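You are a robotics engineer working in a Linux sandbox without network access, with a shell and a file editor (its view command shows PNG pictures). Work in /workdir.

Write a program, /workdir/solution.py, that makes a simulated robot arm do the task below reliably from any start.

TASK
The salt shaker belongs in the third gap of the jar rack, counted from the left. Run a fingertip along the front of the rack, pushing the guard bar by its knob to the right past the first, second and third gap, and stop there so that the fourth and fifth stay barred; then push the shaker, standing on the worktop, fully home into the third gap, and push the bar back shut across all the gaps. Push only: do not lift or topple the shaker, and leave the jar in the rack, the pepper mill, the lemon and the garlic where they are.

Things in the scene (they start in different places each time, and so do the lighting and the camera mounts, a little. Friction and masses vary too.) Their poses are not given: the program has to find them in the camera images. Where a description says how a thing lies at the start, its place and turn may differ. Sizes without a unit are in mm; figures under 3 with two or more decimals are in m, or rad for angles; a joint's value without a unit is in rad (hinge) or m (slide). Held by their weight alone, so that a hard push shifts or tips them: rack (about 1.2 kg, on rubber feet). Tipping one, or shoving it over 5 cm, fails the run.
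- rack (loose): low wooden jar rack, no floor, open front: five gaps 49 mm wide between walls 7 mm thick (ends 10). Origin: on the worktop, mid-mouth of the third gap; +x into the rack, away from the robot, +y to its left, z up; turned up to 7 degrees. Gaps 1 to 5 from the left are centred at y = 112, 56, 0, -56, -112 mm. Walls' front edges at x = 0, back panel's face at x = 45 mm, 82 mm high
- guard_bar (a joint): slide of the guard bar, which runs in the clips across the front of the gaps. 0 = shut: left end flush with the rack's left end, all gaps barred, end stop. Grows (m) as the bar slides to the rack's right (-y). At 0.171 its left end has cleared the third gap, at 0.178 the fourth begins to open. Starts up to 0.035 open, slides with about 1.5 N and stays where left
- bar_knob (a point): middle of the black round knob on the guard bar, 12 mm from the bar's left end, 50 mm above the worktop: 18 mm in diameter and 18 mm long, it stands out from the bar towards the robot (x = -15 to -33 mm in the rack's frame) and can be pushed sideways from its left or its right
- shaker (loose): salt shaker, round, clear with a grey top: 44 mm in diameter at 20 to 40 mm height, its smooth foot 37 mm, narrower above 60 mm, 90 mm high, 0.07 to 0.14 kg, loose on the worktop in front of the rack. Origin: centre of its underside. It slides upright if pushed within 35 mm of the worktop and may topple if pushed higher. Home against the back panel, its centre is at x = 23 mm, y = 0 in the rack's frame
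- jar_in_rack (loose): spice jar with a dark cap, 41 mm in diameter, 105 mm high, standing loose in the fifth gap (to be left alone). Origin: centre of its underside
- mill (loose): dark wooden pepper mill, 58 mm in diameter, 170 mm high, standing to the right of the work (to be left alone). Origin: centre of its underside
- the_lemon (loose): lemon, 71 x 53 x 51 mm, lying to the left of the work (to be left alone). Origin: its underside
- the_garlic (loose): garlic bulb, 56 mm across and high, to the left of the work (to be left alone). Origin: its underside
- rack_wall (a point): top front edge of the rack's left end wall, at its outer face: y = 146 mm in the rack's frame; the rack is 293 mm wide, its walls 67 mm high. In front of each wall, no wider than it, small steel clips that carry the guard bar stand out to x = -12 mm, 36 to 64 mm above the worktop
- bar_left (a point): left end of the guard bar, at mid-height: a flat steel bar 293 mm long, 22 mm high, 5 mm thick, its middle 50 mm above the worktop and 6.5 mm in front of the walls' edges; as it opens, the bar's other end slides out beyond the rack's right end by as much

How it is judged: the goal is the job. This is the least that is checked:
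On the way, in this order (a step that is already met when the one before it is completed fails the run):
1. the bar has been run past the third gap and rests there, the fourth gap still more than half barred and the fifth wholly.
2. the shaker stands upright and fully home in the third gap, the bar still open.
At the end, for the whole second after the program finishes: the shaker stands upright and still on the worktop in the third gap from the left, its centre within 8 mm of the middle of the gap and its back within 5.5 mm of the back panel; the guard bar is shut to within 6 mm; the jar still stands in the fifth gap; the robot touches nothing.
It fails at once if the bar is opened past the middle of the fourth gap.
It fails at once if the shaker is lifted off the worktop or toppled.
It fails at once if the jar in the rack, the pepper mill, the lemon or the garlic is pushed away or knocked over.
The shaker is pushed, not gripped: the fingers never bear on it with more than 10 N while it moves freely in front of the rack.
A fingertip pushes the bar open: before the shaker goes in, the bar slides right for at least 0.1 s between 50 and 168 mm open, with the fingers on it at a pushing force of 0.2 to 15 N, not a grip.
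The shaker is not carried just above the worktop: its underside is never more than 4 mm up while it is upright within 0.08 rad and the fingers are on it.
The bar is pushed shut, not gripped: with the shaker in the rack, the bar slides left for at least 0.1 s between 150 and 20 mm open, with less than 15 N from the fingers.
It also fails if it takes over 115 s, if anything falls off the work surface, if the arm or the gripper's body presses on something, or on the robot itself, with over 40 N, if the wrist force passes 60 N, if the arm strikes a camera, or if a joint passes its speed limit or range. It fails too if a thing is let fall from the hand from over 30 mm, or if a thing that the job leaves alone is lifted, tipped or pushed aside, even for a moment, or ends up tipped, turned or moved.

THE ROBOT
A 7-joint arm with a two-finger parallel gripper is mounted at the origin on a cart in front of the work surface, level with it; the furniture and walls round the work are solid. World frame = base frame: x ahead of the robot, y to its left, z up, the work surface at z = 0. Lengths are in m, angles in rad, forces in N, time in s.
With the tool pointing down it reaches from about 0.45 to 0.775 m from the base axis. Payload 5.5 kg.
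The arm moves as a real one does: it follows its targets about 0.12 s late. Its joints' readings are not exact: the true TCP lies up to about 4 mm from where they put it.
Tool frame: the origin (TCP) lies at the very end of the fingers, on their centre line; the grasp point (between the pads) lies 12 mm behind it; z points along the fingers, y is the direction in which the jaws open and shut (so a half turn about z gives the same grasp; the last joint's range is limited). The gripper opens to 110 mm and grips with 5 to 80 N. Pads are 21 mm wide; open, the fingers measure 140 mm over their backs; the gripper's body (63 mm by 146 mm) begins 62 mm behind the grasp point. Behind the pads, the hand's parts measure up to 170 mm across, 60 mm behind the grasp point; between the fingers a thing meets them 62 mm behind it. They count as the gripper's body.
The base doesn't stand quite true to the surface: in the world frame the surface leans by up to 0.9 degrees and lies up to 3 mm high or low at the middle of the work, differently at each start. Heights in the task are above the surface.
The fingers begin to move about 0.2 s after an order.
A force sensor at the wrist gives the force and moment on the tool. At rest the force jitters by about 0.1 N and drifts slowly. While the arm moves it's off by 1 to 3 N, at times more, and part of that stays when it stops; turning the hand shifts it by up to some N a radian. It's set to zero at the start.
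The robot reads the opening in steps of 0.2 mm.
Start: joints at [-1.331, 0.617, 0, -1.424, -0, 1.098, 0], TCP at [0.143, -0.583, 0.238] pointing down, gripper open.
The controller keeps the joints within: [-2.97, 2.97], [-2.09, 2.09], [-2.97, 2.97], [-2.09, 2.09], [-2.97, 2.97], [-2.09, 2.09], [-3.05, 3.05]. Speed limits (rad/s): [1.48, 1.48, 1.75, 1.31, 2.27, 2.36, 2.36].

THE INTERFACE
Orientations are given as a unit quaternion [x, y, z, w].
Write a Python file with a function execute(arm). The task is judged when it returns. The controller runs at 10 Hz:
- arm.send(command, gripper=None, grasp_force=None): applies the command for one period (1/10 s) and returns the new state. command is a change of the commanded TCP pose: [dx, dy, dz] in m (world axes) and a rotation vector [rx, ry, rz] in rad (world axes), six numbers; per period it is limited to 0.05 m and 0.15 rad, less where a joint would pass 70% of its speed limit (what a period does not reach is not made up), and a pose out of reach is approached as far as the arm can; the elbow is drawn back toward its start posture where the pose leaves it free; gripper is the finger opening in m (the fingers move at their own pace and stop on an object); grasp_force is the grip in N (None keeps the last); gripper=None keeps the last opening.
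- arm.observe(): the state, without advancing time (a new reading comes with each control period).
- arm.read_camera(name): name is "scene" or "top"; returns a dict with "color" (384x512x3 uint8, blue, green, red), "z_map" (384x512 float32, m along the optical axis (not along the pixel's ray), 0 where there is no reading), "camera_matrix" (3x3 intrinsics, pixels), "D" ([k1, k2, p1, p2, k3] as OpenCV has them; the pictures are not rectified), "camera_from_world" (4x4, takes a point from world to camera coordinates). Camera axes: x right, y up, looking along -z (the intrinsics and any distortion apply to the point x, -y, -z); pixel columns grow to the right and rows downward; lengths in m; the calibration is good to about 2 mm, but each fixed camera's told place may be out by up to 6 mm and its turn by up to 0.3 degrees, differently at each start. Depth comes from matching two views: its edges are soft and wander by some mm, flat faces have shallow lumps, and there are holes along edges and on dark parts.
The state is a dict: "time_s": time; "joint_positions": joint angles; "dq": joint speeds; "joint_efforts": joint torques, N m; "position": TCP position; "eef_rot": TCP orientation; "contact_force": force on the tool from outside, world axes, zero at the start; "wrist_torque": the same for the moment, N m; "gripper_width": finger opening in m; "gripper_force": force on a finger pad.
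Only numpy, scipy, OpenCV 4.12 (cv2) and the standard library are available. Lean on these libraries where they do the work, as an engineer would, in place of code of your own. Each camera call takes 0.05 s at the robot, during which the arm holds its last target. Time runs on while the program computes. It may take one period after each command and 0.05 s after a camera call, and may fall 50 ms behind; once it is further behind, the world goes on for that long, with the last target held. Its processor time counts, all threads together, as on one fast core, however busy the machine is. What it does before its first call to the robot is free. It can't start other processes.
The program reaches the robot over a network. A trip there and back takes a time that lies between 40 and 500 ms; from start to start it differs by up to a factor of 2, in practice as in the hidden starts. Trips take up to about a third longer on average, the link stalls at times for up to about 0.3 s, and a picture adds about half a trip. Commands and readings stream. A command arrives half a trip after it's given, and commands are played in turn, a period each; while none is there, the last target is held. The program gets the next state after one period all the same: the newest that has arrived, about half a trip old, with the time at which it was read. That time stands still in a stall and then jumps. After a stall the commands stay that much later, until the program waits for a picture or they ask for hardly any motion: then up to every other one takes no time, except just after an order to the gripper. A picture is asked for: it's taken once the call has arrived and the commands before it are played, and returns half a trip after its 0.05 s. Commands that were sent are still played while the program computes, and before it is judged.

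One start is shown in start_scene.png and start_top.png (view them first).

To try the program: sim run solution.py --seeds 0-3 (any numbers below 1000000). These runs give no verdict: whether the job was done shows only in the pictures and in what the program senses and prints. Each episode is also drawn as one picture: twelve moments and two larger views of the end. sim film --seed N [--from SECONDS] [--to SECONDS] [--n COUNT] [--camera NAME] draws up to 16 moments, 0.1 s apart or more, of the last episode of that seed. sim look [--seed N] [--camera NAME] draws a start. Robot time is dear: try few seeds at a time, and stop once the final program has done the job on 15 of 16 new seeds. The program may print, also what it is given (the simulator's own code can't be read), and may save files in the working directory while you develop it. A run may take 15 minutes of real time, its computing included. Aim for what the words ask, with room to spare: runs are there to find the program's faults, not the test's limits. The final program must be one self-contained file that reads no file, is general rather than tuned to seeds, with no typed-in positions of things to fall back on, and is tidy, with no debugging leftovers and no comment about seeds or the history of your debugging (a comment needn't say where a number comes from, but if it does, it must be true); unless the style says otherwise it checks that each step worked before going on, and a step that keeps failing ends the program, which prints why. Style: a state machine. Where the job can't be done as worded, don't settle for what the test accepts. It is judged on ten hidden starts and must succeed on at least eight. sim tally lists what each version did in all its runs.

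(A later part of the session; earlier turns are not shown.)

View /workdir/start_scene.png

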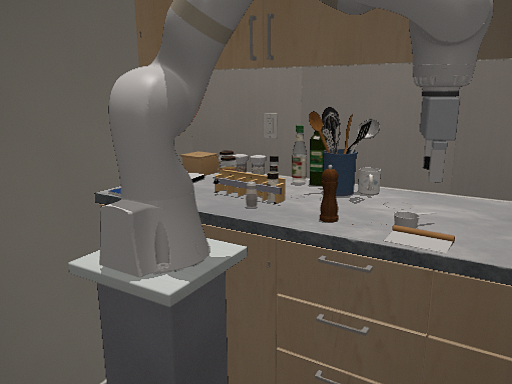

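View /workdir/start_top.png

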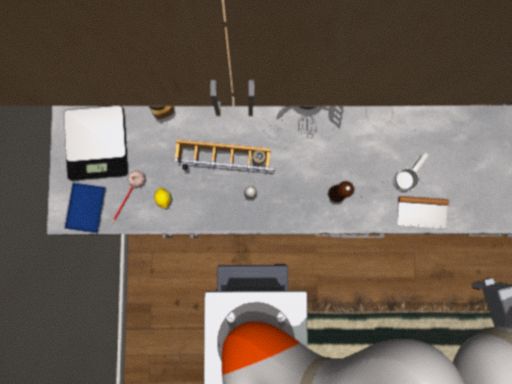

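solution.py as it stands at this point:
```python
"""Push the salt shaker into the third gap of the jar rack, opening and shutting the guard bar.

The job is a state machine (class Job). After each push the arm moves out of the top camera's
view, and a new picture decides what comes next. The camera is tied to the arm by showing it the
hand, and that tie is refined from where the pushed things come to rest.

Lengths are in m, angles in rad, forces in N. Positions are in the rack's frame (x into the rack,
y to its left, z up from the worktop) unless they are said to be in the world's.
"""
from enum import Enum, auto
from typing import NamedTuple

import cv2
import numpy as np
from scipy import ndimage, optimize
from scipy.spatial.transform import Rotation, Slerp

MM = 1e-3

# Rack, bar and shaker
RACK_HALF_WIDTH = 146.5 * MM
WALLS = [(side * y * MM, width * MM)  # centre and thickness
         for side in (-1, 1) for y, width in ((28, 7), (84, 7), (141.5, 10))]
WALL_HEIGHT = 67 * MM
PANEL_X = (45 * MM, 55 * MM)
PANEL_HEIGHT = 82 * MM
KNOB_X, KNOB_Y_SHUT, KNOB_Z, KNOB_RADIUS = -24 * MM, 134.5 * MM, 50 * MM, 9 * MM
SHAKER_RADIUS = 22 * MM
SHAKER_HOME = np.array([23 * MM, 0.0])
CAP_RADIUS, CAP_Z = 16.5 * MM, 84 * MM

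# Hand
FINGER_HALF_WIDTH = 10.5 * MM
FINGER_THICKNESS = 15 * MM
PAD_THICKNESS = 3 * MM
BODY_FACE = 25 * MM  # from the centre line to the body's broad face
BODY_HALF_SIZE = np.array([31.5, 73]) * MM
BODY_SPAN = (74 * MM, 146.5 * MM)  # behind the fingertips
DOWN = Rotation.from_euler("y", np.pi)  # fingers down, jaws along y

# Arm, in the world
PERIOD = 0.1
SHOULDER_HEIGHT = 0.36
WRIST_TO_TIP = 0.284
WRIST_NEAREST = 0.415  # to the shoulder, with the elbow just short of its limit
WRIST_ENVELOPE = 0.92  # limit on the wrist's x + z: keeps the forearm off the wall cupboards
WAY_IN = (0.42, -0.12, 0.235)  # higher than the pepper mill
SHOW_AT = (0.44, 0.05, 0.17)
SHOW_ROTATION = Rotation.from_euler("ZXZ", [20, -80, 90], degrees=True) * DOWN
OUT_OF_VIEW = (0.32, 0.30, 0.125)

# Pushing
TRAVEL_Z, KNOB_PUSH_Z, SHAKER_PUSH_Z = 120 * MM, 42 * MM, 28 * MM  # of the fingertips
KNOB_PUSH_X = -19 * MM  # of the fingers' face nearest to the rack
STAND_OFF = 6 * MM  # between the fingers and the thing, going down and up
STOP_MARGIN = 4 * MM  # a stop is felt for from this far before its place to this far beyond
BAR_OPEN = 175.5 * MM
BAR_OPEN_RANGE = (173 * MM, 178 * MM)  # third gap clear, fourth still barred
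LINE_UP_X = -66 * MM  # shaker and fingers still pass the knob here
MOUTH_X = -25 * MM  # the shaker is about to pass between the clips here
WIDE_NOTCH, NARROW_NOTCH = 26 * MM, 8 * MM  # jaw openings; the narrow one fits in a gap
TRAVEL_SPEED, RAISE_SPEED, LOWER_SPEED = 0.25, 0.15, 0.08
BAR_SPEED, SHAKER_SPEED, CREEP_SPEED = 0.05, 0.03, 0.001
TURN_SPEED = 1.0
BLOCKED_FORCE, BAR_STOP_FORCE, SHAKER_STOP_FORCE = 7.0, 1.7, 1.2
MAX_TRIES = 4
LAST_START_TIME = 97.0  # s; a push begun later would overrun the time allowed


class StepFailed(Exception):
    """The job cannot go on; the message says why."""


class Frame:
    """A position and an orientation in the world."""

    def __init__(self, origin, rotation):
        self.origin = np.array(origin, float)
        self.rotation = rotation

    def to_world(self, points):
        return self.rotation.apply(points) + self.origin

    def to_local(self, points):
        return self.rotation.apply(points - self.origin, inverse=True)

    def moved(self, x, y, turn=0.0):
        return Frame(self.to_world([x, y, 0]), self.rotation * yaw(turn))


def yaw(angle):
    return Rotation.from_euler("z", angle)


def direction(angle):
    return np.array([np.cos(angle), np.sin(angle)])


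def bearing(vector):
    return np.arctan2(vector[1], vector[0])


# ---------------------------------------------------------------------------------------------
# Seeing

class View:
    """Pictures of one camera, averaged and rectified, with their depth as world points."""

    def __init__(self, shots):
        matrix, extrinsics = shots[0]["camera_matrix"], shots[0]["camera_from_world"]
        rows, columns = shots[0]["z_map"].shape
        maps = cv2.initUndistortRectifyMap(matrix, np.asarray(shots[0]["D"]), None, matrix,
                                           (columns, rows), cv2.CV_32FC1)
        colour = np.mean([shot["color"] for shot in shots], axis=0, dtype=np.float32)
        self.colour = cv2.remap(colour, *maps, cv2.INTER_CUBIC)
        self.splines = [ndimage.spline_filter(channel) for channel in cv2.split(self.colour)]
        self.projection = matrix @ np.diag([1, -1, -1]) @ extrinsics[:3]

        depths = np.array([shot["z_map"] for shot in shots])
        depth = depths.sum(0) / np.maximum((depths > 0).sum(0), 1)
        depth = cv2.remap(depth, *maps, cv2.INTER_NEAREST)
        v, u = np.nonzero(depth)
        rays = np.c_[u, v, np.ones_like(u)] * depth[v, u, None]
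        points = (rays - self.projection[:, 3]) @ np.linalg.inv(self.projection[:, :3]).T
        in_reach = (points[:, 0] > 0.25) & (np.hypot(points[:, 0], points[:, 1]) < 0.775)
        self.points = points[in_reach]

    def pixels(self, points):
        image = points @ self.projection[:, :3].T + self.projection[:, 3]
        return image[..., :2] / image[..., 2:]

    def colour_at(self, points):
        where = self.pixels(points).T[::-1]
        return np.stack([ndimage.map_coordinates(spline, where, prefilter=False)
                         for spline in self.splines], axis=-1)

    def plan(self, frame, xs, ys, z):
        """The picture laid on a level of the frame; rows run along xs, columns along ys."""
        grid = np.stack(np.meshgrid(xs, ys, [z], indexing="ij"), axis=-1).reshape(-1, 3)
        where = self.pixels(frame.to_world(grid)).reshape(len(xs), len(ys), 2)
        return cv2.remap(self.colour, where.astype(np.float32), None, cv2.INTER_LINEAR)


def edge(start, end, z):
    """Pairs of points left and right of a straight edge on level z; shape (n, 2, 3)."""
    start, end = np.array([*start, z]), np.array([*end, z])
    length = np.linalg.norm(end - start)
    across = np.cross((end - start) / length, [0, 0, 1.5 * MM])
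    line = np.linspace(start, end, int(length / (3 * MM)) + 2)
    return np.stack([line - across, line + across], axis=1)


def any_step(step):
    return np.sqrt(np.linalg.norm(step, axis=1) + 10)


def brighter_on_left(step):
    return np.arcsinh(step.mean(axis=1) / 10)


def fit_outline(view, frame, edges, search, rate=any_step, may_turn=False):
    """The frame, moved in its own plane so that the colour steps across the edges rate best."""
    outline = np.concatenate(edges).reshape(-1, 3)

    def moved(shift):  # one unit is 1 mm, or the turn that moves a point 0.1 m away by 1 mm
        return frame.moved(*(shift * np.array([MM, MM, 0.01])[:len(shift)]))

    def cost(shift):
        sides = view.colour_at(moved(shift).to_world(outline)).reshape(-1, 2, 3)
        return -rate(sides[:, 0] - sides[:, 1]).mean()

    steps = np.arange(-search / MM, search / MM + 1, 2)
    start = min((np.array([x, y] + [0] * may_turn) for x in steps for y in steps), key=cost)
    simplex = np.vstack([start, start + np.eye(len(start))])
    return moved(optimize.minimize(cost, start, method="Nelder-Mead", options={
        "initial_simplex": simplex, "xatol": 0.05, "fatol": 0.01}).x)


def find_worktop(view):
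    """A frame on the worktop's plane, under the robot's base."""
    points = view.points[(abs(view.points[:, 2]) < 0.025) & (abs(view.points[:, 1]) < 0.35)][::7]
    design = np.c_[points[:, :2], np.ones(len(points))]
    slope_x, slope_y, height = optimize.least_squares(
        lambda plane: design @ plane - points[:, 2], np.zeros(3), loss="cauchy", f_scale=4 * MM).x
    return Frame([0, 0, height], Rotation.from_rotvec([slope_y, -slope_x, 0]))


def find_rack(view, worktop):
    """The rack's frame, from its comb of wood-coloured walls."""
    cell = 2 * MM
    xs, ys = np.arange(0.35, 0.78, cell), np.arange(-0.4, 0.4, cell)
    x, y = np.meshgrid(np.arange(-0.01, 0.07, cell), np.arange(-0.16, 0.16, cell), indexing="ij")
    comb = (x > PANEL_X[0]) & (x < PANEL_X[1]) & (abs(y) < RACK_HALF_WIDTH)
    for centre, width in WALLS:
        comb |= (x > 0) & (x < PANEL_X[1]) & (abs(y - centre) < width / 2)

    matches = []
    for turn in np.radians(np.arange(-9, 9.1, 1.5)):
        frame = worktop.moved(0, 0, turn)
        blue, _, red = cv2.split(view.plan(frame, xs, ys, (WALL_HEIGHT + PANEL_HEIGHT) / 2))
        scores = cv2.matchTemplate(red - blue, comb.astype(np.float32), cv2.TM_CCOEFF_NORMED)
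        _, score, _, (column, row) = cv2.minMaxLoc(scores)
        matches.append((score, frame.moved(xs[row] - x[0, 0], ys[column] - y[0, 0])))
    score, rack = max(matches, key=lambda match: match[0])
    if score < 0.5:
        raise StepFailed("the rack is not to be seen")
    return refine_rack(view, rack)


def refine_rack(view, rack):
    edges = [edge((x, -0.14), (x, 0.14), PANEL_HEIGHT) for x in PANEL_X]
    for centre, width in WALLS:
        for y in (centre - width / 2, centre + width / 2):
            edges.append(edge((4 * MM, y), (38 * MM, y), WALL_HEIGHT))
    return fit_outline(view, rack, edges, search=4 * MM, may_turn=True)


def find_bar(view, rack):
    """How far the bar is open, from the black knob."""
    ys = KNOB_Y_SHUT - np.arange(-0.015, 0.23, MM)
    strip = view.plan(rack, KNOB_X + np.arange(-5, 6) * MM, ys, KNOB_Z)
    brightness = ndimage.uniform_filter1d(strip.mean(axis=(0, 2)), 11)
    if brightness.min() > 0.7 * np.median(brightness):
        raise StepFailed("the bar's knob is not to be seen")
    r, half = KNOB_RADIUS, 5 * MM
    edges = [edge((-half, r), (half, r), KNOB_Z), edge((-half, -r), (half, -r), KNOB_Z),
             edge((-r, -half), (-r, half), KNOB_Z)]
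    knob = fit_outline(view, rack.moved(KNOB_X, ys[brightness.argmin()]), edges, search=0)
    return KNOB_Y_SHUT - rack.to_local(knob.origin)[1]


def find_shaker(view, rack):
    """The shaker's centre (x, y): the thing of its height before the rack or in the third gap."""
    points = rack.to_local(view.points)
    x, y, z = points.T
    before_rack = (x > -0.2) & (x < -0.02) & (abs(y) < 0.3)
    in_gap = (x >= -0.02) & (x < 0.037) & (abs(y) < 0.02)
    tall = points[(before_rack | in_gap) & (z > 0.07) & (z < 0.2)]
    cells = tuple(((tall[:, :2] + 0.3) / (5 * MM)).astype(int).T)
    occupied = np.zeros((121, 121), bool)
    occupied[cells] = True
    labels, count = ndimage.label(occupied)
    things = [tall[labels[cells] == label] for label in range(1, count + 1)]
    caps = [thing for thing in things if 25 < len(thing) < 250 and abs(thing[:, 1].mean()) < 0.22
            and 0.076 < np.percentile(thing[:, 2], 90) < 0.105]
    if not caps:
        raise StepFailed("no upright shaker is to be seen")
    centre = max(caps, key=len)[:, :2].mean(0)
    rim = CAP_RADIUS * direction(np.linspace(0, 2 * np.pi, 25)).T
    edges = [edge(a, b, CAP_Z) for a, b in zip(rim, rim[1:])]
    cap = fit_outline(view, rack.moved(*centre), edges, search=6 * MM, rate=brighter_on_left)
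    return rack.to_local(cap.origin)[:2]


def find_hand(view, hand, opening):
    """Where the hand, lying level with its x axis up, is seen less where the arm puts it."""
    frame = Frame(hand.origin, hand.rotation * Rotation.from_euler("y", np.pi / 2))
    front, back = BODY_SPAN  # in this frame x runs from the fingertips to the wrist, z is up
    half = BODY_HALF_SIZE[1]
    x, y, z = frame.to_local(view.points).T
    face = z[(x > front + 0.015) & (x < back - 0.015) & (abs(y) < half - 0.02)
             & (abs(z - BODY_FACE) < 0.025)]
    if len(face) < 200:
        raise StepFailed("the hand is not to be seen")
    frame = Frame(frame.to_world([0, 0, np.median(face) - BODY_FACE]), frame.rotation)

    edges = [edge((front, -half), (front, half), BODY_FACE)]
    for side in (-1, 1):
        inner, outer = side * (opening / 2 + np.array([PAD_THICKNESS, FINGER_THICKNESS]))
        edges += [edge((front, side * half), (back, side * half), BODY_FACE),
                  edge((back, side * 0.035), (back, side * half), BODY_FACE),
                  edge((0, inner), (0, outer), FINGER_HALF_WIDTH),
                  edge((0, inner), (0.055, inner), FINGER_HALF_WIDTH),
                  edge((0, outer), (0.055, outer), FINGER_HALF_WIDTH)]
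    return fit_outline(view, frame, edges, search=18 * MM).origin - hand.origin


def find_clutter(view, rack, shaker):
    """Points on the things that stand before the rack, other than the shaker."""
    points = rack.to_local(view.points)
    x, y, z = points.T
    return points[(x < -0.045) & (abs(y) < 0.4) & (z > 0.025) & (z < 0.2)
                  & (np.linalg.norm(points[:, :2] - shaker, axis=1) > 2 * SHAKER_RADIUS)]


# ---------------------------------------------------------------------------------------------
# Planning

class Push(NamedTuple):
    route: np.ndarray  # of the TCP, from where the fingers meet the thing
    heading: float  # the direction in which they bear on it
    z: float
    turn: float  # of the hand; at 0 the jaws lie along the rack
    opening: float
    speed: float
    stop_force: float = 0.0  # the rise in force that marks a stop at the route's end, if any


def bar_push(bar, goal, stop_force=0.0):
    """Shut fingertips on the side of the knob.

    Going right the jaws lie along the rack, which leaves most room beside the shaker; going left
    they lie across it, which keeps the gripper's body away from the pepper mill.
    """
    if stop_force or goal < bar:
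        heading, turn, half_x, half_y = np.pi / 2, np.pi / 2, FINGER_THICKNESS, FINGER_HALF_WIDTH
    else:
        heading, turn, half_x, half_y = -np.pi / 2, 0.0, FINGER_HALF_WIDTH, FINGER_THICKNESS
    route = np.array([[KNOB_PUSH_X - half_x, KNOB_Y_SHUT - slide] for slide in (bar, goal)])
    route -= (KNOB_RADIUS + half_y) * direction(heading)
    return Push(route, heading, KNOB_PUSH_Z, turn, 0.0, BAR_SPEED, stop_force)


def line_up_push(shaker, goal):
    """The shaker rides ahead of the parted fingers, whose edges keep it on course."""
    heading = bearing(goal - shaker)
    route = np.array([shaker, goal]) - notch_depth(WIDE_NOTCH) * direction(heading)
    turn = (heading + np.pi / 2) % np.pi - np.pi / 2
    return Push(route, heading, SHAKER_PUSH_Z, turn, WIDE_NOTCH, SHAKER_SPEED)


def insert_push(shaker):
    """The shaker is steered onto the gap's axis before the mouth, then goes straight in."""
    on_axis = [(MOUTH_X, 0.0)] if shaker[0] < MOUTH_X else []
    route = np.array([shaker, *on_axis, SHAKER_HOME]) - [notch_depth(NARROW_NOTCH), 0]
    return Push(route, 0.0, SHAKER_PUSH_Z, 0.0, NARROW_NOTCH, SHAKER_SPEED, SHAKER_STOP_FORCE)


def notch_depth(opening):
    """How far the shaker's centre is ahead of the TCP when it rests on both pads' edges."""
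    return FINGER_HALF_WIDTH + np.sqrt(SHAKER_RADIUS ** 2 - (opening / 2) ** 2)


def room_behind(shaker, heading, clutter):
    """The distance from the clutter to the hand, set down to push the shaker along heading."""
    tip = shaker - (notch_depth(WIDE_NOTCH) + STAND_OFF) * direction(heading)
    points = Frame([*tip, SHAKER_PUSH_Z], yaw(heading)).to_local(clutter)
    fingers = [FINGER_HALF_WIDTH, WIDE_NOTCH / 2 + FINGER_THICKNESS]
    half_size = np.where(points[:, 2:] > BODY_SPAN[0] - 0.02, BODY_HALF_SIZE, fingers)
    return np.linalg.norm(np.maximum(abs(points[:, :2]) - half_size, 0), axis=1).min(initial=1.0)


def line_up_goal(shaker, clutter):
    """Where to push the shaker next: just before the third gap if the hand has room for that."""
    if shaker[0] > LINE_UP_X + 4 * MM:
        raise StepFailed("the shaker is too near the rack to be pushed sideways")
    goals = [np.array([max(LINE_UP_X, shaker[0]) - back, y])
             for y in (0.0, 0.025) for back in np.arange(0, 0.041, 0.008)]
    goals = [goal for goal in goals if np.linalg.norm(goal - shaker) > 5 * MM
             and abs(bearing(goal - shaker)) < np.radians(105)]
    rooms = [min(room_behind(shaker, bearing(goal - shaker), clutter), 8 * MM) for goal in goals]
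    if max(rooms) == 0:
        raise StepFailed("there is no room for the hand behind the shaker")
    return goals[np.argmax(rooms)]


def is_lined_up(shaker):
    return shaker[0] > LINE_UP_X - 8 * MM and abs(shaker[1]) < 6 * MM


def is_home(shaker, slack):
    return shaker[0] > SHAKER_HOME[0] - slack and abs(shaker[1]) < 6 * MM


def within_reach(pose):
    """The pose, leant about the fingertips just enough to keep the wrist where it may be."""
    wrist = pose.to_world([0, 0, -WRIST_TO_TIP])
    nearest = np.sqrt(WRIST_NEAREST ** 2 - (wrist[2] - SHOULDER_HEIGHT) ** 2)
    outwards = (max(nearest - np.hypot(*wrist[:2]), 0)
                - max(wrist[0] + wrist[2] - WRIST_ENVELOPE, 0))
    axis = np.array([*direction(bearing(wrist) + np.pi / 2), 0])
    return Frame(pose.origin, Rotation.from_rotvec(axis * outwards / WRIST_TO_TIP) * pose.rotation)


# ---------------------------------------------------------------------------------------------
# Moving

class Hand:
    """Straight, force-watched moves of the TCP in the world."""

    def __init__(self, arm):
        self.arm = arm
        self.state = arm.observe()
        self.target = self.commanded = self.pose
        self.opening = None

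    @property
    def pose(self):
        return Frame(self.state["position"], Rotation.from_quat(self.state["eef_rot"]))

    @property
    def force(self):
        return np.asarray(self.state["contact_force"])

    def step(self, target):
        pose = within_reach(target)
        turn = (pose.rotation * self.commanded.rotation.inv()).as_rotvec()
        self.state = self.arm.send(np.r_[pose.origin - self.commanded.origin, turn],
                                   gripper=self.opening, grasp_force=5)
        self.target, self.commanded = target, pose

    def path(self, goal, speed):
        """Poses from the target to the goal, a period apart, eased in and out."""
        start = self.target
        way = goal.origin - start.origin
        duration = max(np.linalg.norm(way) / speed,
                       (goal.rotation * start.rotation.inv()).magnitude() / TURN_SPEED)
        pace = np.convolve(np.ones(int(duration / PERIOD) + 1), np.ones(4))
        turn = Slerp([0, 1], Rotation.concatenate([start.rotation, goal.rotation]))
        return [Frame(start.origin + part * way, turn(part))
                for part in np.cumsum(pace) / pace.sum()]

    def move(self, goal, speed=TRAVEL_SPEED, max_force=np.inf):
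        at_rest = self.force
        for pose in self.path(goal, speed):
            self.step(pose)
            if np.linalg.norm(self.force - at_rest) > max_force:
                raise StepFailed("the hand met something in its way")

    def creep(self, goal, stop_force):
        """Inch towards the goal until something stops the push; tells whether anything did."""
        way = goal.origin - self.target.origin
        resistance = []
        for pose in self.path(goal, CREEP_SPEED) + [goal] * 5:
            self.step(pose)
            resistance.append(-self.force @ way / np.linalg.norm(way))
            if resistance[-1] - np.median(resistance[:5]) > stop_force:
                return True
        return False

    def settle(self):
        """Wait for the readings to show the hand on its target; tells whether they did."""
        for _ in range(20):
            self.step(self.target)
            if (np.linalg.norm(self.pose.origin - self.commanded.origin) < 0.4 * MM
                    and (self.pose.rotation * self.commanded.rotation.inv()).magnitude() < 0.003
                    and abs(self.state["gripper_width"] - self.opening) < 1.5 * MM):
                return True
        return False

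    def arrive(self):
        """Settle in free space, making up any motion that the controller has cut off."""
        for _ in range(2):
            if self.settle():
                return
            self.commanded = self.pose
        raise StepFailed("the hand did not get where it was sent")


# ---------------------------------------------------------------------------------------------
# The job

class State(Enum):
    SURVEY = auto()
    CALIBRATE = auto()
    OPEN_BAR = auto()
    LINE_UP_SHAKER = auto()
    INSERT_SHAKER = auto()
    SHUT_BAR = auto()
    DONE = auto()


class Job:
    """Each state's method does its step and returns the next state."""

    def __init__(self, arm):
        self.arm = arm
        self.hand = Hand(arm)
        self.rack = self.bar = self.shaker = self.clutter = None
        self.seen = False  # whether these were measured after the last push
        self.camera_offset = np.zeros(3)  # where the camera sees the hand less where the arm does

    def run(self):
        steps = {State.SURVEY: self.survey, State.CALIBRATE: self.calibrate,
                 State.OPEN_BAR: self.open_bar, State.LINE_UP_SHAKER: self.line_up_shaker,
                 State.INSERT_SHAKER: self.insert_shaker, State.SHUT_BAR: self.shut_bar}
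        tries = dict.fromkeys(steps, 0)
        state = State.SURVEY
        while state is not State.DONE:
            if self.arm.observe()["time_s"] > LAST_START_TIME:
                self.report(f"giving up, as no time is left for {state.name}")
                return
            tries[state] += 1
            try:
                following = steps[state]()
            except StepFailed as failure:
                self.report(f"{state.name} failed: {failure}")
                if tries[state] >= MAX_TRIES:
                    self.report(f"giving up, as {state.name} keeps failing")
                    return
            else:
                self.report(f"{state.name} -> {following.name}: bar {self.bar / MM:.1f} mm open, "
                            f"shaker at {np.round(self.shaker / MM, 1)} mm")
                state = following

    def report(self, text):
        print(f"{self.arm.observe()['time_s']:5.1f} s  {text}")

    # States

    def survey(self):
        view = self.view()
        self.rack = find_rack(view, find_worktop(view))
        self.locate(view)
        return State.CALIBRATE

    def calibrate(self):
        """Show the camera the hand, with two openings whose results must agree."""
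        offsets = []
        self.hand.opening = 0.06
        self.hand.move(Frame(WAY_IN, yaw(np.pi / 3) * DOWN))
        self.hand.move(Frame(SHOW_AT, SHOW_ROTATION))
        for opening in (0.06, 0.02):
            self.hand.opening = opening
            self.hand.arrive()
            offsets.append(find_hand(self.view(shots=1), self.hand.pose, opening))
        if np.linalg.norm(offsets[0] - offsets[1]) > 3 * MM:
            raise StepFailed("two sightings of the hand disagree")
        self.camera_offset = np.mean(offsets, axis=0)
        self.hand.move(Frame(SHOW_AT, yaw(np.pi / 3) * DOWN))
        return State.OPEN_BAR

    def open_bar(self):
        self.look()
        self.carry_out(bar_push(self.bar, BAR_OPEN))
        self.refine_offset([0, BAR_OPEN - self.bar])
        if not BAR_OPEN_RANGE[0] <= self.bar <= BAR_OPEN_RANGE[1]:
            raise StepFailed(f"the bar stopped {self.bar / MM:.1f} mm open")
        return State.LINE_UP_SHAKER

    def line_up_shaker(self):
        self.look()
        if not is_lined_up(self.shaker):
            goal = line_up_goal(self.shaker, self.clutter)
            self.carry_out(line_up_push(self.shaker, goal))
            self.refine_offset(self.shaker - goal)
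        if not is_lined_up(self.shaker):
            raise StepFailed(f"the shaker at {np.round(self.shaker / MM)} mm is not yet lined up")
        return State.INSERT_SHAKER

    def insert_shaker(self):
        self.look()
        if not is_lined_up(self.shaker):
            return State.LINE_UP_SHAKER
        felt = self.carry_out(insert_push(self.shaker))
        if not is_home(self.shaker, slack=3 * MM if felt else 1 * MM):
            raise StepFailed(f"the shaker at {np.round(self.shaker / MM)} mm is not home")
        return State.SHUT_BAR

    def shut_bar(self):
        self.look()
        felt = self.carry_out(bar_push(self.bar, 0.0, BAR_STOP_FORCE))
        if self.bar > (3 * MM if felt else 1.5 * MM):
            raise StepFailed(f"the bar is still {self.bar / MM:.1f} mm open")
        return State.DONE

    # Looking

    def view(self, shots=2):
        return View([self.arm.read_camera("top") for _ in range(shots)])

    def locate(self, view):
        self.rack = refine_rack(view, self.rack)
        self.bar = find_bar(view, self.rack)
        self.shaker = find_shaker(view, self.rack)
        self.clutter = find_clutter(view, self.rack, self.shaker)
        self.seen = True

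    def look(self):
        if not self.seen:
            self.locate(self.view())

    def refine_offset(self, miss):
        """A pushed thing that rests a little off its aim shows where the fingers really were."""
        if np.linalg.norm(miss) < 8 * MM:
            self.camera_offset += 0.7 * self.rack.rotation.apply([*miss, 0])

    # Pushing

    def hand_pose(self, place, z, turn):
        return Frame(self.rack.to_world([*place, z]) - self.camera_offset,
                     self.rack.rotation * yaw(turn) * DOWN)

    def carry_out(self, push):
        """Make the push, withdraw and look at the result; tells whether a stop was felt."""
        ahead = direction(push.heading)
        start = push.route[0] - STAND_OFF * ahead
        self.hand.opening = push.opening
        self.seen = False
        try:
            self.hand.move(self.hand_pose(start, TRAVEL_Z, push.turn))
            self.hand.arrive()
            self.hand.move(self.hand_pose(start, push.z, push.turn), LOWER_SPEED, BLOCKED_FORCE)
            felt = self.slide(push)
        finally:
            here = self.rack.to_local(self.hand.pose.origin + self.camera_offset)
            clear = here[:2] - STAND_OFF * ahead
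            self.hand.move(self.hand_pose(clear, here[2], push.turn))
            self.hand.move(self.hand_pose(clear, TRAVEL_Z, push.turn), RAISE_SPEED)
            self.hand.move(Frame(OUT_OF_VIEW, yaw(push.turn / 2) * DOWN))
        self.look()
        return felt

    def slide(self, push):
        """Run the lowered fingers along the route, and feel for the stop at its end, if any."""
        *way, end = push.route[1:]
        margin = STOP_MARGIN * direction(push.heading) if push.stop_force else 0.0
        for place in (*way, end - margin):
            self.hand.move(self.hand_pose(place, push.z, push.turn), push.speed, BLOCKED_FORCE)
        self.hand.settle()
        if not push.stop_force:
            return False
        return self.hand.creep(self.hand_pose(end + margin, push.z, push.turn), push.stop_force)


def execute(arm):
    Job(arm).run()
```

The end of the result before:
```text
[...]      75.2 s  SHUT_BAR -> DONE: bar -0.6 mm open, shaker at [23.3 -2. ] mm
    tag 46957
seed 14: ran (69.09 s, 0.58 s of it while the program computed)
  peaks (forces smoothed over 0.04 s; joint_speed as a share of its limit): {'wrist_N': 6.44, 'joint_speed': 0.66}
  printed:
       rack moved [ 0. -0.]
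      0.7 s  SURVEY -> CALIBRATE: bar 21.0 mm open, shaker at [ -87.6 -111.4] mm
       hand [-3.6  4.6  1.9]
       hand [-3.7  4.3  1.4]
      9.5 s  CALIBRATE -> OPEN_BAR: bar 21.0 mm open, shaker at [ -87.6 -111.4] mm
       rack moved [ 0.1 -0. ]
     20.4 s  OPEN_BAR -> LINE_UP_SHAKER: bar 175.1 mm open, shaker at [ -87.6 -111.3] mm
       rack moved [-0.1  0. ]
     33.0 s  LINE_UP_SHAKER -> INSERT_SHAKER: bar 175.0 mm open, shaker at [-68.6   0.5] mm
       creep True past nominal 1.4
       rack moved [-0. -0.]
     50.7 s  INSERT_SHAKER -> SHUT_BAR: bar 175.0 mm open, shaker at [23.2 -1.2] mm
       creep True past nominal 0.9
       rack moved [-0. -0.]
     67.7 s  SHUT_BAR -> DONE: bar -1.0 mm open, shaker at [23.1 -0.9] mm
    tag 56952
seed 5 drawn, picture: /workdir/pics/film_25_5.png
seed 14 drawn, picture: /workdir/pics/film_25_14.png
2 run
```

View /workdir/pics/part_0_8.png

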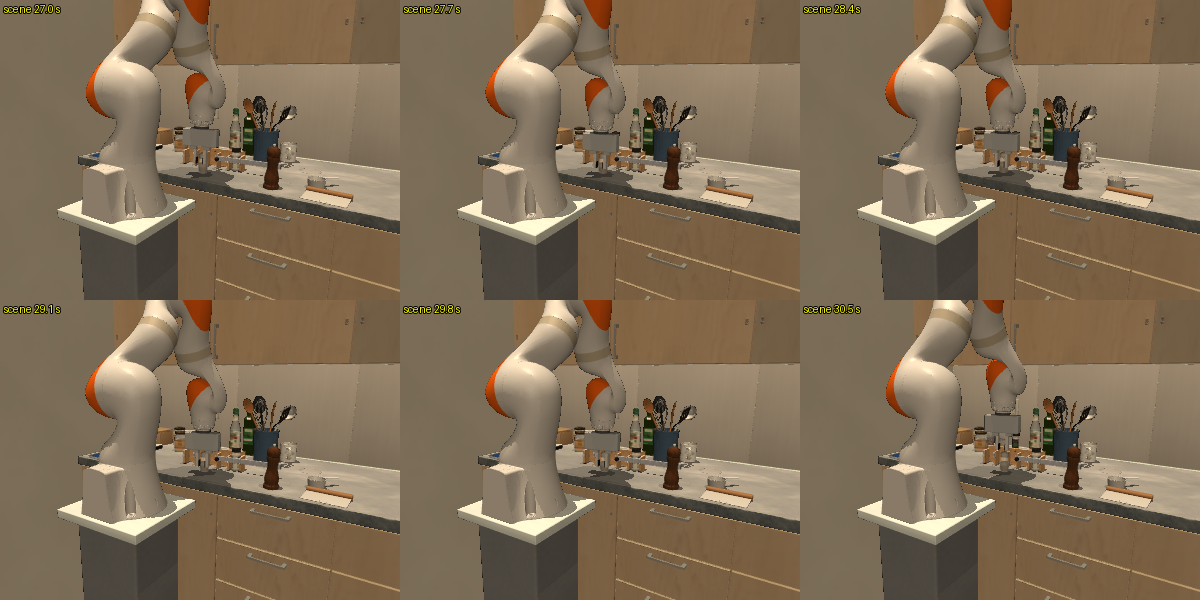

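```bash
cd /workdir; python3 - <<'E'
s=open('solution.py').read()
def rep(a,b):
    global s
    assert s.count(a)==1,(a,s.count(a)); s=s.replace(a,b)
rep("(opening / 2) ** 2)","(opening / 2 + EDGE_INSET) ** 2)")
rep("both pads' edges","both fingers' edges")
rep("PAD_THICKNESS = 3 * MM\n","PAD_THICKNESS = 3 * MM\nEDGE_INSET = 2 * MM  # from a pad's face to where the finger's edge, in effect, meets the shaker\n")
rep("self.refine_offset(self.shaker - goal)","self.refine_offset([self.shaker[0] - goal[0], 0])")
rep("0.7 * self.rack","0.8 * self.rack")
rep('"""Where the hand, lying level with its x axis up, is seen less where the arm puts it."""','"""The hand\'s seen position minus the one the arm reports; it must lie with its x axis up."""')
rep("# where the camera sees the hand less where the arm does","# the camera's world minus the arm's")
rep('"""Each state\'s method does its step and returns the next state."""','"""Each state\'s method does its step, checks it and returns the next state.\n\n    A step that fails is tried again from a fresh picture, MAX_TRIES times in all.\n    """')
open('solution.py','w').write(s)
E
awk 'length>100' solution.py; sed -n '1,75p;240,640p' solution.py; sim run solution.py --seeds 100-103
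```

```text
"""Push the salt shaker into the third gap of the jar rack, opening and shutting the guard bar.

The job is a state machine (class Job). After each push the arm moves out of the top camera's
view, and a new picture decides what comes next. The camera is tied to the arm by showing it the
hand, and that tie is refined from where the pushed things come to rest.

Lengths are in m, angles in rad, forces in N. Positions are in the rack's frame (x into the rack,
y to its left, z up from the worktop) unless they are said to be in the world's.
"""
from enum import Enum, auto
from typing import NamedTuple

import cv2
import numpy as np
from scipy import ndimage, optimize
from scipy.spatial.transform import Rotation, Slerp

MM = 1e-3

# Rack, bar and shaker
RACK_HALF_WIDTH = 146.5 * MM
WALLS = [(side * y * MM, width * MM)  # centre and thickness
         for side in (-1, 1) for y, width in ((28, 7), (84, 7), (141.5, 10))]
WALL_HEIGHT = 67 * MM
PANEL_X = (45 * MM, 55 * MM)
PANEL_HEIGHT = 82 * MM
KNOB_X, KNOB_Y_SHUT, KNOB_Z, KNOB_RADIUS = -24 * MM, 134.5 * MM, 50 * MM, 9 * MM
SHAKER_RADIUS = 22 * MM
SHAKER_HOME = np.array([23 * MM, 0.0])
CAP_RADIUS, CAP_Z = 16.5 * MM, 84 * MM

# Hand
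FINGER_HALF_WIDTH = 10.5 * MM
FINGER_THICKNESS = 15 * MM
PAD_THICKNESS = 3 * MM
EDGE_INSET = 2 * MM  # from a pad's face to where the finger's edge, in effect, meets the shaker
BODY_FACE = 25 * MM  # from the centre line to the body's broad face
BODY_HALF_SIZE = np.array([31.5, 73]) * MM
BODY_SPAN = (74 * MM, 146.5 * MM)  # behind the fingertips
DOWN = Rotation.from_euler("y", np.pi)  # fingers down, jaws along y

# Arm, in the world
PERIOD = 0.1
SHOULDER_HEIGHT = 0.36
WRIST_TO_TIP = 0.284
WRIST_NEAREST = 0.415  # to the shoulder, with the elbow just short of its limit
WRIST_ENVELOPE = 0.92  # limit on the wrist's x + z: keeps the forearm off the wall cupboards
WAY_IN = (0.42, -0.12, 0.235)  # higher than the pepper mill
SHOW_AT = (0.44, 0.05, 0.17)
SHOW_ROTATION = Rotation.from_euler("ZXZ", [20, -80, 90], degrees=True) * DOWN
OUT_OF_VIEW = (0.32, 0.30, 0.125)

# Pushing
TRAVEL_Z, KNOB_PUSH_Z, SHAKER_PUSH_Z = 120 * MM, 42 * MM, 28 * MM  # of the fingertips
KNOB_PUSH_X = -19 * MM  # of the fingers' face nearest to the rack
STAND_OFF = 6 * MM  # between the fingers and the thing, going down and up
STOP_MARGIN = 4 * MM  # a stop is felt for from this far before its place to this far beyond
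BAR_OPEN = 175.5 * MM
BAR_OPEN_RANGE = (173 * MM, 178 * MM)  # third gap clear, fourth still barred
LINE_UP_X = -66 * MM  # shaker and fingers still pass the knob here
MOUTH_X = -25 * MM  # the shaker is about to pass between the clips here
WIDE_NOTCH, NARROW_NOTCH = 26 * MM, 8 * MM  # jaw openings; the narrow one fits in a gap
TRAVEL_SPEED, RAISE_SPEED, LOWER_SPEED = 0.25, 0.15, 0.08
BAR_SPEED, SHAKER_SPEED, CREEP_SPEED = 0.05, 0.03, 0.001
TURN_SPEED = 1.0
BLOCKED_FORCE, BAR_STOP_FORCE, SHAKER_STOP_FORCE = 7.0, 1.7, 1.2
MAX_TRIES = 4
LAST_START_TIME = 97.0  # s; a push begun later would overrun the time allowed


class StepFailed(Exception):
    """The job cannot go on; the message says why."""


class Frame:
    cells = tuple(((tall[:, :2] + 0.3) / (5 * MM)).astype(int).T)
    occupied = np.zeros((121, 121), bool)
    occupied[cells] = True
    labels, count = ndimage.label(occupied)
    things = [tall[labels[cells] == label] for label in range(1, count + 1)]
    caps = [thing for thing in things if 25 < len(thing) < 250 and abs(thing[:, 1].mean()) < 0.22
            and 0.076 < np.percentile(thing[:, 2], 90) < 0.105]
    if not caps:
        raise StepFailed("no upright shaker is to be seen")
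    centre = max(caps, key=len)[:, :2].mean(0)
    rim = CAP_RADIUS * direction(np.linspace(0, 2 * np.pi, 25)).T
    edges = [edge(a, b, CAP_Z) for a, b in zip(rim, rim[1:])]
    cap = fit_outline(view, rack.moved(*centre), edges, search=6 * MM, rate=brighter_on_left)
    return rack.to_local(cap.origin)[:2]


def find_hand(view, hand, opening):
    """The hand's seen position minus the one the arm reports; it must lie with its x axis up."""
    frame = Frame(hand.origin, hand.rotation * Rotation.from_euler("y", np.pi / 2))
    front, back = BODY_SPAN  # in this frame x runs from the fingertips to the wrist, z is up
    half = BODY_HALF_SIZE[1]
    x, y, z = frame.to_local(view.points).T
    face = z[(x > front + 0.015) & (x < back - 0.015) & (abs(y) < half - 0.02)
             & (abs(z - BODY_FACE) < 0.025)]
    if len(face) < 200:
        raise StepFailed("the hand is not to be seen")
    frame = Frame(frame.to_world([0, 0, np.median(face) - BODY_FACE]), frame.rotation)

    edges = [edge((front, -half), (front, half), BODY_FACE)]
    for side in (-1, 1):
        inner, outer = side * (opening / 2 + np.array([PAD_THICKNESS, FINGER_THICKNESS]))
        edges += [edge((front, side * half), (back, side * half), BODY_FACE),
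                  edge((back, side * 0.035), (back, side * half), BODY_FACE),
                  edge((0, inner), (0, outer), FINGER_HALF_WIDTH),
                  edge((0, inner), (0.055, inner), FINGER_HALF_WIDTH),
                  edge((0, outer), (0.055, outer), FINGER_HALF_WIDTH)]
    return fit_outline(view, frame, edges, search=18 * MM).origin - hand.origin


def find_clutter(view, rack, shaker):
    """Points on the things that stand before the rack, other than the shaker."""
    points = rack.to_local(view.points)
    x, y, z = points.T
    return points[(x < -0.045) & (abs(y) < 0.4) & (z > 0.025) & (z < 0.2)
                  & (np.linalg.norm(points[:, :2] - shaker, axis=1) > 2 * SHAKER_RADIUS)]


# ---------------------------------------------------------------------------------------------
# Planning

class Push(NamedTuple):
    route: np.ndarray  # of the TCP, from where the fingers meet the thing
    heading: float  # the direction in which they bear on it
    z: float
    turn: float  # of the hand; at 0 the jaws lie along the rack
    opening: float
    speed: float
    stop_force: float = 0.0  # the rise in force that marks a stop at the route's end, if any


def bar_push(bar, goal, stop_force=0.0):
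    """Shut fingertips on the side of the knob.

    Going right the jaws lie along the rack, which leaves most room beside the shaker; going left
    they lie across it, which keeps the gripper's body away from the pepper mill.
    """
    if stop_force or goal < bar:
        heading, turn, half_x, half_y = np.pi / 2, np.pi / 2, FINGER_THICKNESS, FINGER_HALF_WIDTH
    else:
        heading, turn, half_x, half_y = -np.pi / 2, 0.0, FINGER_HALF_WIDTH, FINGER_THICKNESS
    route = np.array([[KNOB_PUSH_X - half_x, KNOB_Y_SHUT - slide] for slide in (bar, goal)])
    route -= (KNOB_RADIUS + half_y) * direction(heading)
    return Push(route, heading, KNOB_PUSH_Z, turn, 0.0, BAR_SPEED, stop_force)


def line_up_push(shaker, goal):
    """The shaker rides ahead of the parted fingers, whose edges keep it on course."""
    heading = bearing(goal - shaker)
    route = np.array([shaker, goal]) - notch_depth(WIDE_NOTCH) * direction(heading)
    turn = (heading + np.pi / 2) % np.pi - np.pi / 2
    return Push(route, heading, SHAKER_PUSH_Z, turn, WIDE_NOTCH, SHAKER_SPEED)


def insert_push(shaker):
    """The shaker is steered onto the gap's axis before the mouth, then goes straight in."""
    on_axis = [(MOUTH_X, 0.0)] if shaker[0] < MOUTH_X else []
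    route = np.array([shaker, *on_axis, SHAKER_HOME]) - [notch_depth(NARROW_NOTCH), 0]
    return Push(route, 0.0, SHAKER_PUSH_Z, 0.0, NARROW_NOTCH, SHAKER_SPEED, SHAKER_STOP_FORCE)


def notch_depth(opening):
    """How far the shaker's centre is ahead of the TCP when it rests on both fingers' edges."""
    return FINGER_HALF_WIDTH + np.sqrt(SHAKER_RADIUS ** 2 - (opening / 2 + EDGE_INSET) ** 2)


def room_behind(shaker, heading, clutter):
    """The distance from the clutter to the hand, set down to push the shaker along heading."""
    tip = shaker - (notch_depth(WIDE_NOTCH) + STAND_OFF) * direction(heading)
    points = Frame([*tip, SHAKER_PUSH_Z], yaw(heading)).to_local(clutter)
    fingers = [FINGER_HALF_WIDTH, WIDE_NOTCH / 2 + FINGER_THICKNESS]
    half_size = np.where(points[:, 2:] > BODY_SPAN[0] - 0.02, BODY_HALF_SIZE, fingers)
    return np.linalg.norm(np.maximum(abs(points[:, :2]) - half_size, 0), axis=1).min(initial=1.0)


def line_up_goal(shaker, clutter):
    """Where to push the shaker next: just before the third gap if the hand has room for that."""
    if shaker[0] > LINE_UP_X + 4 * MM:
        raise StepFailed("the shaker is too near the rack to be pushed sideways")
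    goals = [np.array([max(LINE_UP_X, shaker[0]) - back, y])
             for y in (0.0, 0.025) for back in np.arange(0, 0.041, 0.008)]
    goals = [goal for goal in goals if np.linalg.norm(goal - shaker) > 5 * MM
             and abs(bearing(goal - shaker)) < np.radians(105)]
    rooms = [min(room_behind(shaker, bearing(goal - shaker), clutter), 8 * MM) for goal in goals]
    if max(rooms) == 0:
        raise StepFailed("there is no room for the hand behind the shaker")
    return goals[np.argmax(rooms)]


def is_lined_up(shaker):
    return shaker[0] > LINE_UP_X - 8 * MM and abs(shaker[1]) < 6 * MM


def is_home(shaker, slack):
    return shaker[0] > SHAKER_HOME[0] - slack and abs(shaker[1]) < 6 * MM


def within_reach(pose):
    """The pose, leant about the fingertips just enough to keep the wrist where it may be."""
    wrist = pose.to_world([0, 0, -WRIST_TO_TIP])
    nearest = np.sqrt(WRIST_NEAREST ** 2 - (wrist[2] - SHOULDER_HEIGHT) ** 2)
    outwards = (max(nearest - np.hypot(*wrist[:2]), 0)
                - max(wrist[0] + wrist[2] - WRIST_ENVELOPE, 0))
    axis = np.array([*direction(bearing(wrist) + np.pi / 2), 0])
    return Frame(pose.origin, Rotation.from_rotvec(axis * outwards / WRIST_TO_TIP) * pose.rotation)


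# ---------------------------------------------------------------------------------------------
# Moving

class Hand:
    """Straight, force-watched moves of the TCP in the world."""

    def __init__(self, arm):
        self.arm = arm
        self.state = arm.observe()
        self.target = self.commanded = self.pose
        self.opening = None

    @property
    def pose(self):
        return Frame(self.state["position"], Rotation.from_quat(self.state["eef_rot"]))

    @property
    def force(self):
        return np.asarray(self.state["contact_force"])

    def step(self, target):
        pose = within_reach(target)
        turn = (pose.rotation * self.commanded.rotation.inv()).as_rotvec()
        self.state = self.arm.send(np.r_[pose.origin - self.commanded.origin, turn],
                                   gripper=self.opening, grasp_force=5)
        self.target, self.commanded = target, pose

    def path(self, goal, speed):
        """Poses from the target to the goal, a period apart, eased in and out."""
        start = self.target
        way = goal.origin - start.origin
        duration = max(np.linalg.norm(way) / speed,
                       (goal.rotation * start.rotation.inv()).magnitude() / TURN_SPEED)
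        pace = np.convolve(np.ones(int(duration / PERIOD) + 1), np.ones(4))
        turn = Slerp([0, 1], Rotation.concatenate([start.rotation, goal.rotation]))
        return [Frame(start.origin + part * way, turn(part))
                for part in np.cumsum(pace) / pace.sum()]

    def move(self, goal, speed=TRAVEL_SPEED, max_force=np.inf):
        at_rest = self.force
        for pose in self.path(goal, speed):
            self.step(pose)
            if np.linalg.norm(self.force - at_rest) > max_force:
                raise StepFailed("the hand met something in its way")

    def creep(self, goal, stop_force):
        """Inch towards the goal until something stops the push; tells whether anything did."""
        way = goal.origin - self.target.origin
        resistance = []
        for pose in self.path(goal, CREEP_SPEED) + [goal] * 5:
            self.step(pose)
            resistance.append(-self.force @ way / np.linalg.norm(way))
            if resistance[-1] - np.median(resistance[:5]) > stop_force:
                return True
        return False

    def settle(self):
        """Wait for the readings to show the hand on its target; tells whether they did."""
        for _ in range(20):
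            self.step(self.target)
            if (np.linalg.norm(self.pose.origin - self.commanded.origin) < 0.4 * MM
                    and (self.pose.rotation * self.commanded.rotation.inv()).magnitude() < 0.003
                    and abs(self.state["gripper_width"] - self.opening) < 1.5 * MM):
                return True
        return False

    def arrive(self):
        """Settle in free space, making up any motion that the controller has cut off."""
        for _ in range(2):
            if self.settle():
                return
            self.commanded = self.pose
        raise StepFailed("the hand did not get where it was sent")


# ---------------------------------------------------------------------------------------------
# The job

class State(Enum):
    SURVEY = auto()
    CALIBRATE = auto()
    OPEN_BAR = auto()
    LINE_UP_SHAKER = auto()
    INSERT_SHAKER = auto()
    SHUT_BAR = auto()
    DONE = auto()


class Job:
    """Each state's method does its step, checks it and returns the next state.

    A step that fails is tried again from a fresh picture, MAX_TRIES times in all.
    """

    def __init__(self, arm):
        self.arm = arm
        self.hand = Hand(arm)
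        self.rack = self.bar = self.shaker = self.clutter = None
        self.seen = False  # whether these were measured after the last push
        self.camera_offset = np.zeros(3)  # the camera's world minus the arm's

    def run(self):
        steps = {State.SURVEY: self.survey, State.CALIBRATE: self.calibrate,
                 State.OPEN_BAR: self.open_bar, State.LINE_UP_SHAKER: self.line_up_shaker,
                 State.INSERT_SHAKER: self.insert_shaker, State.SHUT_BAR: self.shut_bar}
        tries = dict.fromkeys(steps, 0)
        state = State.SURVEY
        while state is not State.DONE:
            if self.arm.observe()["time_s"] > LAST_START_TIME:
                self.report(f"giving up, as no time is left for {state.name}")
                return
            tries[state] += 1
            try:
                following = steps[state]()
            except StepFailed as failure:
                self.report(f"{state.name} failed: {failure}")
                if tries[state] >= MAX_TRIES:
                    self.report(f"giving up, as {state.name} keeps failing")
                    return
            else:
                self.report(f"{state.name} -> {following.name}: bar {self.bar / MM:.1f} mm open, "
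                            f"shaker at {np.round(self.shaker / MM, 1)} mm")
                state = following

    def report(self, text):
        print(f"{self.arm.observe()['time_s']:5.1f} s  {text}")

    # States

    def survey(self):
        view = self.view()
        self.rack = find_rack(view, find_worktop(view))
        self.locate(view)
        return State.CALIBRATE

    def calibrate(self):
        """Show the camera the hand, with two openings whose results must agree."""
        offsets = []
        self.hand.opening = 0.06
        self.hand.move(Frame(WAY_IN, yaw(np.pi / 3) * DOWN))
        self.hand.move(Frame(SHOW_AT, SHOW_ROTATION))
        for opening in (0.06, 0.02):
            self.hand.opening = opening
            self.hand.arrive()
            offsets.append(find_hand(self.view(shots=1), self.hand.pose, opening))
        if np.linalg.norm(offsets[0] - offsets[1]) > 3 * MM:
            raise StepFailed("two sightings of the hand disagree")
        self.camera_offset = np.mean(offsets, axis=0)
        self.hand.move(Frame(SHOW_AT, yaw(np.pi / 3) * DOWN))
        return State.OPEN_BAR

    def open_bar(self):
        self.look()
        self.carry_out(bar_push(self.bar, BAR_OPEN))
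        self.refine_offset([0, BAR_OPEN - self.bar])
        if not BAR_OPEN_RANGE[0] <= self.bar <= BAR_OPEN_RANGE[1]:
            raise StepFailed(f"the bar stopped {self.bar / MM:.1f} mm open")
        return State.LINE_UP_SHAKER

    def line_up_shaker(self):
        self.look()
        if not is_lined_up(self.shaker):
            goal = line_up_goal(self.shaker, self.clutter)
            self.carry_out(line_up_push(self.shaker, goal))
            self.refine_offset([self.shaker[0] - goal[0], 0])
        if not is_lined_up(self.shaker):
            raise StepFailed(f"the shaker at {np.round(self.shaker / MM)} mm is not yet lined up")
        return State.INSERT_SHAKER

    def insert_shaker(self):
        self.look()
        if not is_lined_up(self.shaker):
            return State.LINE_UP_SHAKER
        felt = self.carry_out(insert_push(self.shaker))
        if not is_home(self.shaker, slack=3 * MM if felt else 1 * MM):
            raise StepFailed(f"the shaker at {np.round(self.shaker / MM)} mm is not home")
        return State.SHUT_BAR

    def shut_bar(self):
        self.look()
        felt = self.carry_out(bar_push(self.bar, 0.0, BAR_STOP_FORCE))
        if self.bar > (3 * MM if felt else 1.5 * MM):
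            raise StepFailed(f"the bar is still {self.bar / MM:.1f} mm open")
        return State.DONE

    # Looking

    def view(self, shots=2):
        return View([self.arm.read_camera("top") for _ in range(shots)])

    def locate(self, view):
        self.rack = refine_rack(view, self.rack)
        self.bar = find_bar(view, self.rack)
        self.shaker = find_shaker(view, self.rack)
        self.clutter = find_clutter(view, self.rack, self.shaker)
        self.seen = True

    def look(self):
        if not self.seen:
            self.locate(self.view())

    def refine_offset(self, miss):
        """A pushed thing that rests a little off its aim shows where the fingers really were."""
        if np.linalg.norm(miss) < 8 * MM:
            self.camera_offset += 0.8 * self.rack.rotation.apply([*miss, 0])

    # Pushing

    def hand_pose(self, place, z, turn):
        return Frame(self.rack.to_world([*place, z]) - self.camera_offset,
                     self.rack.rotation * yaw(turn) * DOWN)

    def carry_out(self, push):
        """Make the push, withdraw and look at the result; tells whether a stop was felt."""
        ahead = direction(push.heading)
        start = push.route[0] - STAND_OFF * ahead
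        self.hand.opening = push.opening
        self.seen = False
        try:
            self.hand.move(self.hand_pose(start, TRAVEL_Z, push.turn))
            self.hand.arrive()
            self.hand.move(self.hand_pose(start, push.z, push.turn), LOWER_SPEED, BLOCKED_FORCE)
            felt = self.slide(push)
        finally:
            here = self.rack.to_local(self.hand.pose.origin + self.camera_offset)
            clear = here[:2] - STAND_OFF * ahead
            self.hand.move(self.hand_pose(clear, here[2], push.turn))
            self.hand.move(self.hand_pose(clear, TRAVEL_Z, push.turn), RAISE_SPEED)
            self.hand.move(Frame(OUT_OF_VIEW, yaw(push.turn / 2) * DOWN))
        self.look()
        return felt

    def slide(self, push):
        """Run the lowered fingers along the route, and feel for the stop at its end, if any."""
        *way, end = push.route[1:]
        margin = STOP_MARGIN * direction(push.heading) if push.stop_force else 0.0
        for place in (*way, end - margin):
            self.hand.move(self.hand_pose(place, push.z, push.turn), push.speed, BLOCKED_FORCE)
        self.hand.settle()
        if not push.stop_force:
            return False
        return self.hand.creep(self.hand_pose(end + margin, push.z, push.turn), push.stop_force)


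def execute(arm):
    Job(arm).run()
seed 100: ran (70.68 s, 0.08 s of it while the program computed)
  peaks (forces smoothed over 0.04 s; joint_speed as a share of its limit): {'wrist_N': 5.26, 'joint_speed': 0.67}
  printed:
      0.9 s  SURVEY -> CALIBRATE: bar 4.7 mm open, shaker at [ -80.5 -100. ] mm
      9.8 s  CALIBRATE -> OPEN_BAR: bar 4.7 mm open, shaker at [ -80.5 -100. ] mm
     21.5 s  OPEN_BAR -> LINE_UP_SHAKER: bar 174.6 mm open, shaker at [-80.7 -99.9] mm
     34.1 s  LINE_UP_SHAKER -> INSERT_SHAKER: bar 174.4 mm open, shaker at [-68.9   0.2] mm
     50.6 s  INSERT_SHAKER -> SHUT_BAR: bar 174.6 mm open, shaker at [23.4 -1.3] mm
     69.2 s  SHUT_BAR -> DONE: bar 0.1 mm open, shaker at [23.5 -1.5] mm
seed 101: ran (68.18 s, 0.11 s of it while the program computed)
  peaks (forces smoothed over 0.04 s; joint_speed as a share of its limit): {'wrist_N': 6.27, 'joint_speed': 0.66}
  printed:
      1.0 s  SURVEY -> CALIBRATE: bar 29.4 mm open, shaker at [-78.2 -64.1] mm
     10.2 s  CALIBRATE -> OPEN_BAR: bar 29.4 mm open, shaker at [-78.2 -64.1] mm
     21.8 s  OPEN_BAR -> LINE_UP_SHAKER: bar 176.4 mm open, shaker at [-78.1 -64.1] mm
     33.3 s  LINE_UP_SHAKER -> INSERT_SHAKER: bar 176.1 mm open, shaker at [-69.3   2.1] mm
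     49.5 s  INSERT_SHAKER -> SHUT_BAR: bar 176.3 mm open, shaker at [23.2 -2.2] mm
     66.7 s  SHUT_BAR -> DONE: bar -0.8 mm open, shaker at [23.3 -2.3] mm
seed 102: ran (71.08 s, 0.18 s of it while the program computed)
  peaks (forces smoothed over 0.04 s; joint_speed as a share of its limit): {'wrist_N': 3.79, 'joint_speed': 0.68}
  printed:
      1.0 s  SURVEY -> CALIBRATE: bar 25.6 mm open, shaker at [-76.8 -61. ] mm
     10.4 s  CALIBRATE -> OPEN_BAR: bar 25.6 mm open, shaker at [-76.8 -61. ] mm
     22.2 s  OPEN_BAR -> LINE_UP_SHAKER: bar 175.4 mm open, shaker at [-77.3 -60.9] mm
     33.6 s  LINE_UP_SHAKER -> INSERT_SHAKER: bar 176.0 mm open, shaker at [-67.3  -0.2] mm
     51.6 s  INSERT_SHAKER -> SHUT_BAR: bar 175.7 mm open, shaker at [23.6 -1.3] mm
     69.6 s  SHUT_BAR -> DONE: bar 1.1 mm open, shaker at [23.6 -1.2] mm
seed 103: ran (64.17 s, 0.17 s of it while the program computed)
  peaks (forces smoothed over 0.04 s; joint_speed as a share of its limit): {'wrist_N': 3.78, 'joint_speed': 0.68}
  printed:
      0.7 s  SURVEY -> CALIBRATE: bar 8.3 mm open, shaker at [-82.7 -15.3] mm
      9.6 s  CALIBRATE -> OPEN_BAR: bar 8.3 mm open, shaker at [-82.7 -15.3] mm
     20.7 s  OPEN_BAR -> LINE_UP_SHAKER: bar 174.9 mm open, shaker at [-82.7 -15.2] mm
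     29.4 s  LINE_UP_SHAKER -> INSERT_SHAKER: bar 174.8 mm open, shaker at [-68.1  -0.5] mm
     46.9 s  INSERT_SHAKER -> SHUT_BAR: bar 174.9 mm open, shaker at [23.1  0.3] mm
     62.8 s  SHUT_BAR -> DONE: bar 1.3 mm open, shaker at [23.1  0.3] mm
seed 100 drawn, picture: /workdir/pics/film_29_100.png
seed 101 drawn, picture: /workdir/pics/film_29_101.png
seed 102 drawn, picture: /workdir/pics/film_29_102.png
seed 103 drawn, picture: /workdir/pics/film_29_103.png
4 run
```

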